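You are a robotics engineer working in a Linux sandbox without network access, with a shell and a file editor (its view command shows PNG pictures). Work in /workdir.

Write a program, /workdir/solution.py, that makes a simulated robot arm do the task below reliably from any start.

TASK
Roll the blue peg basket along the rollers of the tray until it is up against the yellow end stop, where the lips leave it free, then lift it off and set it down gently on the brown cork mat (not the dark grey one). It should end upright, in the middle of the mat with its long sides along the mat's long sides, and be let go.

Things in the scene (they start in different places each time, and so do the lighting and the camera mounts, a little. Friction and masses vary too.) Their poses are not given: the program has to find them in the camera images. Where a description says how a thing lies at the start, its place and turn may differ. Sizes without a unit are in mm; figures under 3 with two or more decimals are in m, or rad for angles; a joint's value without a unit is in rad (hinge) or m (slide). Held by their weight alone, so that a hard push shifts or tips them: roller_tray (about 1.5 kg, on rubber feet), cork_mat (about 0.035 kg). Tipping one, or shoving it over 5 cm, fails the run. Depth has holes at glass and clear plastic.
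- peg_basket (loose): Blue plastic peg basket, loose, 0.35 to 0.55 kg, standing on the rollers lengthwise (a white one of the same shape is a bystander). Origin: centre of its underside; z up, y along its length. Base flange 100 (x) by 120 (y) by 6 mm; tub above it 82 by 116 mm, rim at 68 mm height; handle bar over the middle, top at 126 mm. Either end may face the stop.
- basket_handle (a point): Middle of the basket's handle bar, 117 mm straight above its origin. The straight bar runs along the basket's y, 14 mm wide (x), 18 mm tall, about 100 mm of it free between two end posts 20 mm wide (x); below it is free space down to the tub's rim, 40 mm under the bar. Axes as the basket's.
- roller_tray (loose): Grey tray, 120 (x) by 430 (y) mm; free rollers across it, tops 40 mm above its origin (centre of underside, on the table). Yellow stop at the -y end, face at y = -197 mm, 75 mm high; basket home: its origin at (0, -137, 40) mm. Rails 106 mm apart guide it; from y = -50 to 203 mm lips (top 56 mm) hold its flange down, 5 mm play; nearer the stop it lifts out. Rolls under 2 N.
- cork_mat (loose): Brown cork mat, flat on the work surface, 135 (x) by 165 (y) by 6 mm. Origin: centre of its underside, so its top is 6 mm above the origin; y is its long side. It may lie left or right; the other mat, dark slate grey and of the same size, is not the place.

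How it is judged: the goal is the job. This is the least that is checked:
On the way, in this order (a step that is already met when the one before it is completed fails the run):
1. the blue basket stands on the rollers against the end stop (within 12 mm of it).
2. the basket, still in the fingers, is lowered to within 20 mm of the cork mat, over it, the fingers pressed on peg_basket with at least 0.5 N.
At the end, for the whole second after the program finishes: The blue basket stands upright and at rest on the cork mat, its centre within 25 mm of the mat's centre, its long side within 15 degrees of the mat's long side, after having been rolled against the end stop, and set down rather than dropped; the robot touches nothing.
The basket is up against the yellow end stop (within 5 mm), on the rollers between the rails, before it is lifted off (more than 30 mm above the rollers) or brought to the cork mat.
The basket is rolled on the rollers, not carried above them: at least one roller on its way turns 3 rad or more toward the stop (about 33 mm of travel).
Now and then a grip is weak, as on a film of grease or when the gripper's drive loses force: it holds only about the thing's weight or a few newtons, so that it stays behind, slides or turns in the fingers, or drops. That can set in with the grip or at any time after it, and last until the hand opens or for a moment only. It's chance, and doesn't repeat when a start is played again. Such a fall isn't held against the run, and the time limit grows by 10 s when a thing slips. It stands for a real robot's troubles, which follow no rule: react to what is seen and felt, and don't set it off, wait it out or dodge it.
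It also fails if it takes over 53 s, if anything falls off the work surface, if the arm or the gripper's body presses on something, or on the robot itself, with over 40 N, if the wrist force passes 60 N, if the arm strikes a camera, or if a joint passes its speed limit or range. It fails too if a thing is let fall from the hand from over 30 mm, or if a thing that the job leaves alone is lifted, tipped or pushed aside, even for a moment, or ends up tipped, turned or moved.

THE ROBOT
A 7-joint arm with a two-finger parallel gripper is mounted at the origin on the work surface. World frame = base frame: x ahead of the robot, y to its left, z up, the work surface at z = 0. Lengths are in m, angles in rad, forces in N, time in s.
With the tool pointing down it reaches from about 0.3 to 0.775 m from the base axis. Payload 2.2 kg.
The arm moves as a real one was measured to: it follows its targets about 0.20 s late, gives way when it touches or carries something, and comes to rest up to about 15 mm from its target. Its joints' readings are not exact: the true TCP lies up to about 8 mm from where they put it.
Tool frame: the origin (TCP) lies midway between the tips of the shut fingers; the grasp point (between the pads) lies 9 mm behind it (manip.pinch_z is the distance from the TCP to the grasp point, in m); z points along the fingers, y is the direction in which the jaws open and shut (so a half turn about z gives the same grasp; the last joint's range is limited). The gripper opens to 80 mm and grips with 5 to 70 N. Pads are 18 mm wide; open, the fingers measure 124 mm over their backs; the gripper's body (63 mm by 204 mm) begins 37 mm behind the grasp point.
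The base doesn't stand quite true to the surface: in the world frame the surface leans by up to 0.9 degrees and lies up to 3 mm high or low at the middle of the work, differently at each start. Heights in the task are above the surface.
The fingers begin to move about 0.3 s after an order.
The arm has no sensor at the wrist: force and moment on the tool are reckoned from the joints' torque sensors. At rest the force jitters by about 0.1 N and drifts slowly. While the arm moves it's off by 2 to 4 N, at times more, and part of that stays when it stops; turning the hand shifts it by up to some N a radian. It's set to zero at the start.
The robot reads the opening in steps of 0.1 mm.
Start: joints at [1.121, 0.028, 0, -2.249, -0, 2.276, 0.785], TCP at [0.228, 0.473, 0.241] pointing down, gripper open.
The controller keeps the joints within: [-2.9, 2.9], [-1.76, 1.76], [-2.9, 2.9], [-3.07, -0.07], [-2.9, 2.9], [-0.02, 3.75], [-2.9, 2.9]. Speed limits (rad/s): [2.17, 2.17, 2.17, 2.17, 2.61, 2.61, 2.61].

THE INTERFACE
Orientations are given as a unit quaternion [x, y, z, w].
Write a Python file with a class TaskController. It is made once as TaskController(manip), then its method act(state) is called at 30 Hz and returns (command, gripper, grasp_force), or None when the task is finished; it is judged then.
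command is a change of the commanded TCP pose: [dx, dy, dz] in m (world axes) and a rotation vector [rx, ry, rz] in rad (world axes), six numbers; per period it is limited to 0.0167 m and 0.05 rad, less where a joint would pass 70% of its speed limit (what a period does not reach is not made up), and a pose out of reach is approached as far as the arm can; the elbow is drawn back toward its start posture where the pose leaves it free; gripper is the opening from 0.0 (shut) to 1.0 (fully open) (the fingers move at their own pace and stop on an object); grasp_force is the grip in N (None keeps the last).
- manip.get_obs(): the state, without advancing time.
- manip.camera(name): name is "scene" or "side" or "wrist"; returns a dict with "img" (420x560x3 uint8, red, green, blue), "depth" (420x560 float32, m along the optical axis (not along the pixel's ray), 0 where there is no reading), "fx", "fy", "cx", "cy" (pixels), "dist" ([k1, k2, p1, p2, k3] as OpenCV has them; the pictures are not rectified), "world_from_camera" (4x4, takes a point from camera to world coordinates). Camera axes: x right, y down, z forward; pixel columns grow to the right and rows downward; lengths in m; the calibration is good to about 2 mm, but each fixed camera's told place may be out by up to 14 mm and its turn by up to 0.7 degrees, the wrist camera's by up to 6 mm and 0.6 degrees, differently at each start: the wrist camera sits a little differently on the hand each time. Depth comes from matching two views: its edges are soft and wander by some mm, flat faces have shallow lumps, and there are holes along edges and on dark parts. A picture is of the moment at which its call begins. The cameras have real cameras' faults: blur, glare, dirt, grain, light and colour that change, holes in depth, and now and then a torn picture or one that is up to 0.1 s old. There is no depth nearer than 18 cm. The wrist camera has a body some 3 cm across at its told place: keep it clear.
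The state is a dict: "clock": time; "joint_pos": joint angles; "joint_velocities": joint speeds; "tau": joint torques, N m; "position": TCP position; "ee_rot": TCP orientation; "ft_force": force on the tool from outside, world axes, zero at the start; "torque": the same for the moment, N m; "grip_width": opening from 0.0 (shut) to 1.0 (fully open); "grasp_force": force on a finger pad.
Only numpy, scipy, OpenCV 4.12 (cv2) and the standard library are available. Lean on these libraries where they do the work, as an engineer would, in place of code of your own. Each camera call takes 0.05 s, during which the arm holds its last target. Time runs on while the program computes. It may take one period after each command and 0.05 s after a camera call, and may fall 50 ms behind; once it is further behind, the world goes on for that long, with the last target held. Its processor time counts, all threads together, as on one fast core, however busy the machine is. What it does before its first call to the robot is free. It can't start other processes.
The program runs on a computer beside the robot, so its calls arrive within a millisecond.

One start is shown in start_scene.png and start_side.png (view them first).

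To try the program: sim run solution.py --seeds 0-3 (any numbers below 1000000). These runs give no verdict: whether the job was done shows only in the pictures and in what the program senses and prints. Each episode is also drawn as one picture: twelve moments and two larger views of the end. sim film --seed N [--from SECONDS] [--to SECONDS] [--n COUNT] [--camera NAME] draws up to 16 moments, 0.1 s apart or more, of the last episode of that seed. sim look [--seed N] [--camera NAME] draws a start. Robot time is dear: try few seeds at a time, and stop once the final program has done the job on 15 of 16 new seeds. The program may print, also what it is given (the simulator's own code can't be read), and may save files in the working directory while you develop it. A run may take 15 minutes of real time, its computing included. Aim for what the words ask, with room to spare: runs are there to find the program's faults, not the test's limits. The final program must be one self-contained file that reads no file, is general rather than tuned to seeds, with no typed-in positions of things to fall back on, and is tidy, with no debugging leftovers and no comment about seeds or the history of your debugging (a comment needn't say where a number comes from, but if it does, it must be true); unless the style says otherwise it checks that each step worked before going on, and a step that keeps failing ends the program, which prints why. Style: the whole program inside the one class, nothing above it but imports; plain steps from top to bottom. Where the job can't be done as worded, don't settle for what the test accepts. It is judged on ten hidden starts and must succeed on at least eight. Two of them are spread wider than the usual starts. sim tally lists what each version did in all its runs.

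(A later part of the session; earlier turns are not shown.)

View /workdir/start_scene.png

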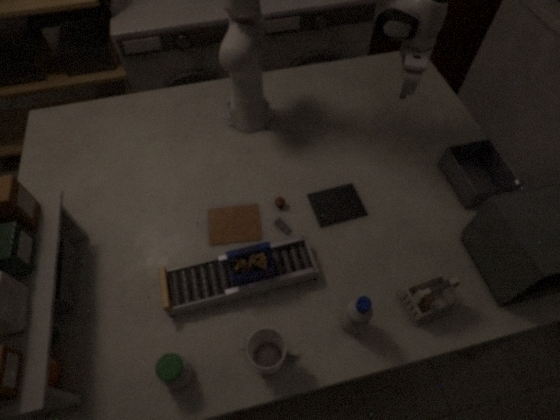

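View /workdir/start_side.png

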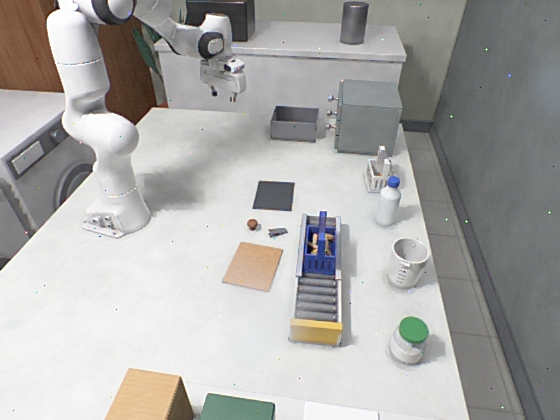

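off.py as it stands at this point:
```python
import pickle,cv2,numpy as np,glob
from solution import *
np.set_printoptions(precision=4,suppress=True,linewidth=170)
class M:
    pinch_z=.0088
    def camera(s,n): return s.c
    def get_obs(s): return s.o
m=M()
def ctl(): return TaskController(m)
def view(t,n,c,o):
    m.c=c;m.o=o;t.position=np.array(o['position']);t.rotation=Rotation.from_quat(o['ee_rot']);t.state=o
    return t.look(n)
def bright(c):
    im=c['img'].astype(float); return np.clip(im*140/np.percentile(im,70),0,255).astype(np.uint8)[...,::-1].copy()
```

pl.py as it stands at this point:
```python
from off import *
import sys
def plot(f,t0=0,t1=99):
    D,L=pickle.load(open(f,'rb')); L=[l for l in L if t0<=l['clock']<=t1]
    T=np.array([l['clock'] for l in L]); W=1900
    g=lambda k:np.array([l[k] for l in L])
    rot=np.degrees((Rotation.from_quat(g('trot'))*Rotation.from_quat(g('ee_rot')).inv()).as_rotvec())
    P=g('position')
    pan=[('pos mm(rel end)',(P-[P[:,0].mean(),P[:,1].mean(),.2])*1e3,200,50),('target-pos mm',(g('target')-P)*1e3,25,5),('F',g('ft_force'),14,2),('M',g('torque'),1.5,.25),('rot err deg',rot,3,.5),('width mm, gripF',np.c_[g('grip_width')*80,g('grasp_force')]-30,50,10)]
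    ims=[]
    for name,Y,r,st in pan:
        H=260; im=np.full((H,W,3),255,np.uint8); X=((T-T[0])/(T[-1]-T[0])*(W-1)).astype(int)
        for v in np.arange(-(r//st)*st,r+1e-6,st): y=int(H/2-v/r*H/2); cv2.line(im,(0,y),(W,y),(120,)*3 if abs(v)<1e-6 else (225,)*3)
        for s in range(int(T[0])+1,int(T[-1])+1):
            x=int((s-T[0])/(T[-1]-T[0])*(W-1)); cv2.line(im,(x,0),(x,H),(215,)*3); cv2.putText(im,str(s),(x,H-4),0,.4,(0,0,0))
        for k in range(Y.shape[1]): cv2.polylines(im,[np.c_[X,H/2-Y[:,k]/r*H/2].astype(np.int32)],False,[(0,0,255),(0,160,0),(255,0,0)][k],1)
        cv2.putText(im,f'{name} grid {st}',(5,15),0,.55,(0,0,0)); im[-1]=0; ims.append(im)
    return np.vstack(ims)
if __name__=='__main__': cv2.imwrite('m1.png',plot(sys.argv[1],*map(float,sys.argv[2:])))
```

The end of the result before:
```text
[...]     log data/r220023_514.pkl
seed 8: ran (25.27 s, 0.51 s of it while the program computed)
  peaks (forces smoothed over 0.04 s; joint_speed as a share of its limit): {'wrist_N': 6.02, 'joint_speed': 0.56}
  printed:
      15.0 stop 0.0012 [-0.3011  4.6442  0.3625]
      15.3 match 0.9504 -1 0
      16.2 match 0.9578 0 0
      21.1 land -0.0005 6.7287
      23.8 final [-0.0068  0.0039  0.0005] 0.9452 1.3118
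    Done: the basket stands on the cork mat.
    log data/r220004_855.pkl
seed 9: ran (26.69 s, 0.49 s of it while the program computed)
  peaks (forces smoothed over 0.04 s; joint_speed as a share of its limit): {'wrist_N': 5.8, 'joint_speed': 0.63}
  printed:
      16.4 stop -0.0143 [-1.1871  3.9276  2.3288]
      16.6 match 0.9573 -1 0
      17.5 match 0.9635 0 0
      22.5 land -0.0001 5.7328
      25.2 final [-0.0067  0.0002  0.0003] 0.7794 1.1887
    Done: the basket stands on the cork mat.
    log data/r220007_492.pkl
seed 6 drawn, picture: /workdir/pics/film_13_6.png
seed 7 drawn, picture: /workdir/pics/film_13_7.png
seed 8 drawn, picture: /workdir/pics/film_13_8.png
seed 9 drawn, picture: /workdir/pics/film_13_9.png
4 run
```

```bash
cd /workdir; cat > t2.py <<'E'
from off import *
import sys
P=lambda p: None if p is None else (p[0],np.degrees(p[1].as_euler('xyz')).round(1))
for f in sorted(glob.glob('data/*.pkl')):
    D,L=pickle.load(open(f,'rb')); t=ctl(); print(f)
    view(t,*D[0]); v=view(t,*D[1]); tr=t.spot_tray(v); b=t.spot_basket(v,tr); view(t,*D[3])
    vs=[view(t,*d) for d in D[4:6]]
    for vv in (vs[:1],vs): T=t.fit_tray(vv,tr); print('  tray',P(T))
    for d in D[5:]:
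        if d[2]['grip_width']<.9: print('    held',round(d[2]['clock'],1),t.to_local(T,d[2]['position'])); continue
        v=view(t,*d); B=t.fit_basket(v,b if d is D[5] else t.to_world(T,[0,-.137,0]),T); T2=t.fit_tray([v],T)
        if B: print('  basket',t.to_local(T,B[0]),P(B)[1],'tray now',T2 and t.to_local(T,T2[0]), d[2]['position'])
E
python3 t2.py; python3 pl.py data/*_514.pkl 8 26
```

View /workdir/m1.png

```text
data/r220004_855.pkl
  tray (array([ 0.6396, -0.0113,  0.    ]), array([0. , 0. , 4.7]))
  tray (array([ 0.6421, -0.0108,  0.    ]), array([0. , 0. , 4.3]))
  basket [0.0014 0.0651 0.0451] [   0.7    0.3 -174.8] tray now [0.001  0.0012 0.    ] [0.639  0.0595 0.3376]
    held 11.0 [-0.0002  0.0665  0.1516]
    held 15.3 [-0.0067 -0.1342  0.1516]
    held 16.2 [-0.0065 -0.1343  0.1603]
data/r220007_492.pkl
  tray (array([ 0.6841, -0.0724,  0.    ]), array([0. , 0. , 5.1]))
  tray (array([ 0.6886, -0.0721,  0.    ]), array([0. , 0. , 4.4]))
  basket [0.0019 0.1093 0.0443] [   0.4    0.6 -175.7] tray now None [0.6758 0.0599 0.3348]
    held 11.1 [0.0008 0.1101 0.1506]
    held 16.6 [-0.0065 -0.1504  0.1526]
    held 17.5 [-0.0052 -0.1504  0.1611]
data/r220023_514.pkl
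  tray (array([0.667 , 0.0514, 0.    ]), array([ 0. ,  0. , -2.3]))
  tray (array([0.6711, 0.0511, 0.    ]), array([ 0. ,  0. , -3.2]))
  basket [0.0022 0.1012 0.053 ] [ -0.    2.  177.9] tray now None [0.662  0.1764 0.3434]
    held 10.5 [-0.0016  0.1013  0.1594]
  basket [ 0.0008 -0.1544  0.0493] [  0.3   1.2 177.3] tray now [-0.0037 -0.0166 -0.    ] [ 0.6649 -0.0854  0.3328]
    held 22.4 [-0.0024 -0.1539  0.1559]
  basket [ 0.0018 -0.1546  0.0494] [  0.3   1.7 177.4] tray now [-0.0041 -0.0168  0.    ] [ 0.6664 -0.0874  0.3329]
    held 29.5 [-0.0023 -0.154   0.1559]
  basket [ 0.0016 -0.1514  0.0494] [  0.3   1.8 177.3] tray now [-0.0042 -0.0172 -0.    ] [ 0.6665 -0.0872  0.3328]
    held 36.6 [-0.0025 -0.1507  0.1559]
  basket [ 0.0021 -0.1537  0.0494] [  0.3   1.6 179.9] tray now [-0.0042 -0.017   0.    ] [ 0.6664 -0.0847  0.3328]
data/r220027_485.pkl
  tray (array([ 0.6391, -0.1305,  0.    ]), array([ 0.,  0., -1.]))
  tray (array([ 0.6419, -0.13  ,  0.    ]), array([ 0.,  0., -1.]))
  basket [0.0034 0.0725 0.0528] [  0.8   0.3 179.7] tray now None [ 0.6608 -0.0298  0.3396]
    held 10.8 [0.0026 0.0739 0.1591]
  basket [-0.005  -0.1503  0.0526] [  1.   -0.3 179.3] tray now [-0.0038 -0.0162  0.    ] [ 0.6399 -0.2653  0.3328]
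    held 22.4 [-0.0045 -0.1489  0.1589]
  basket [-0.0053 -0.153   0.0526] [  1.1  -0.  178.4] tray now [-0.0043 -0.0163  0.    ] [ 0.64   -0.2654  0.333 ]
    held 29.9 [-0.0049 -0.151   0.159 ]
  basket [-0.0043 -0.1526  0.0526] [  1.1  -0.1 179.2] tray now [-0.0043 -0.0167  0.    ] [ 0.6402 -0.2647  0.3318]
    held 36.9 [-0.0039 -0.1506  0.1589]
  basket [-0.0033 -0.1527  0.0526] [  1.1  -0.1 179.3] tray now [-0.0043 -0.0161  0.    ] [ 0.6415 -0.2644  0.333 ]
```

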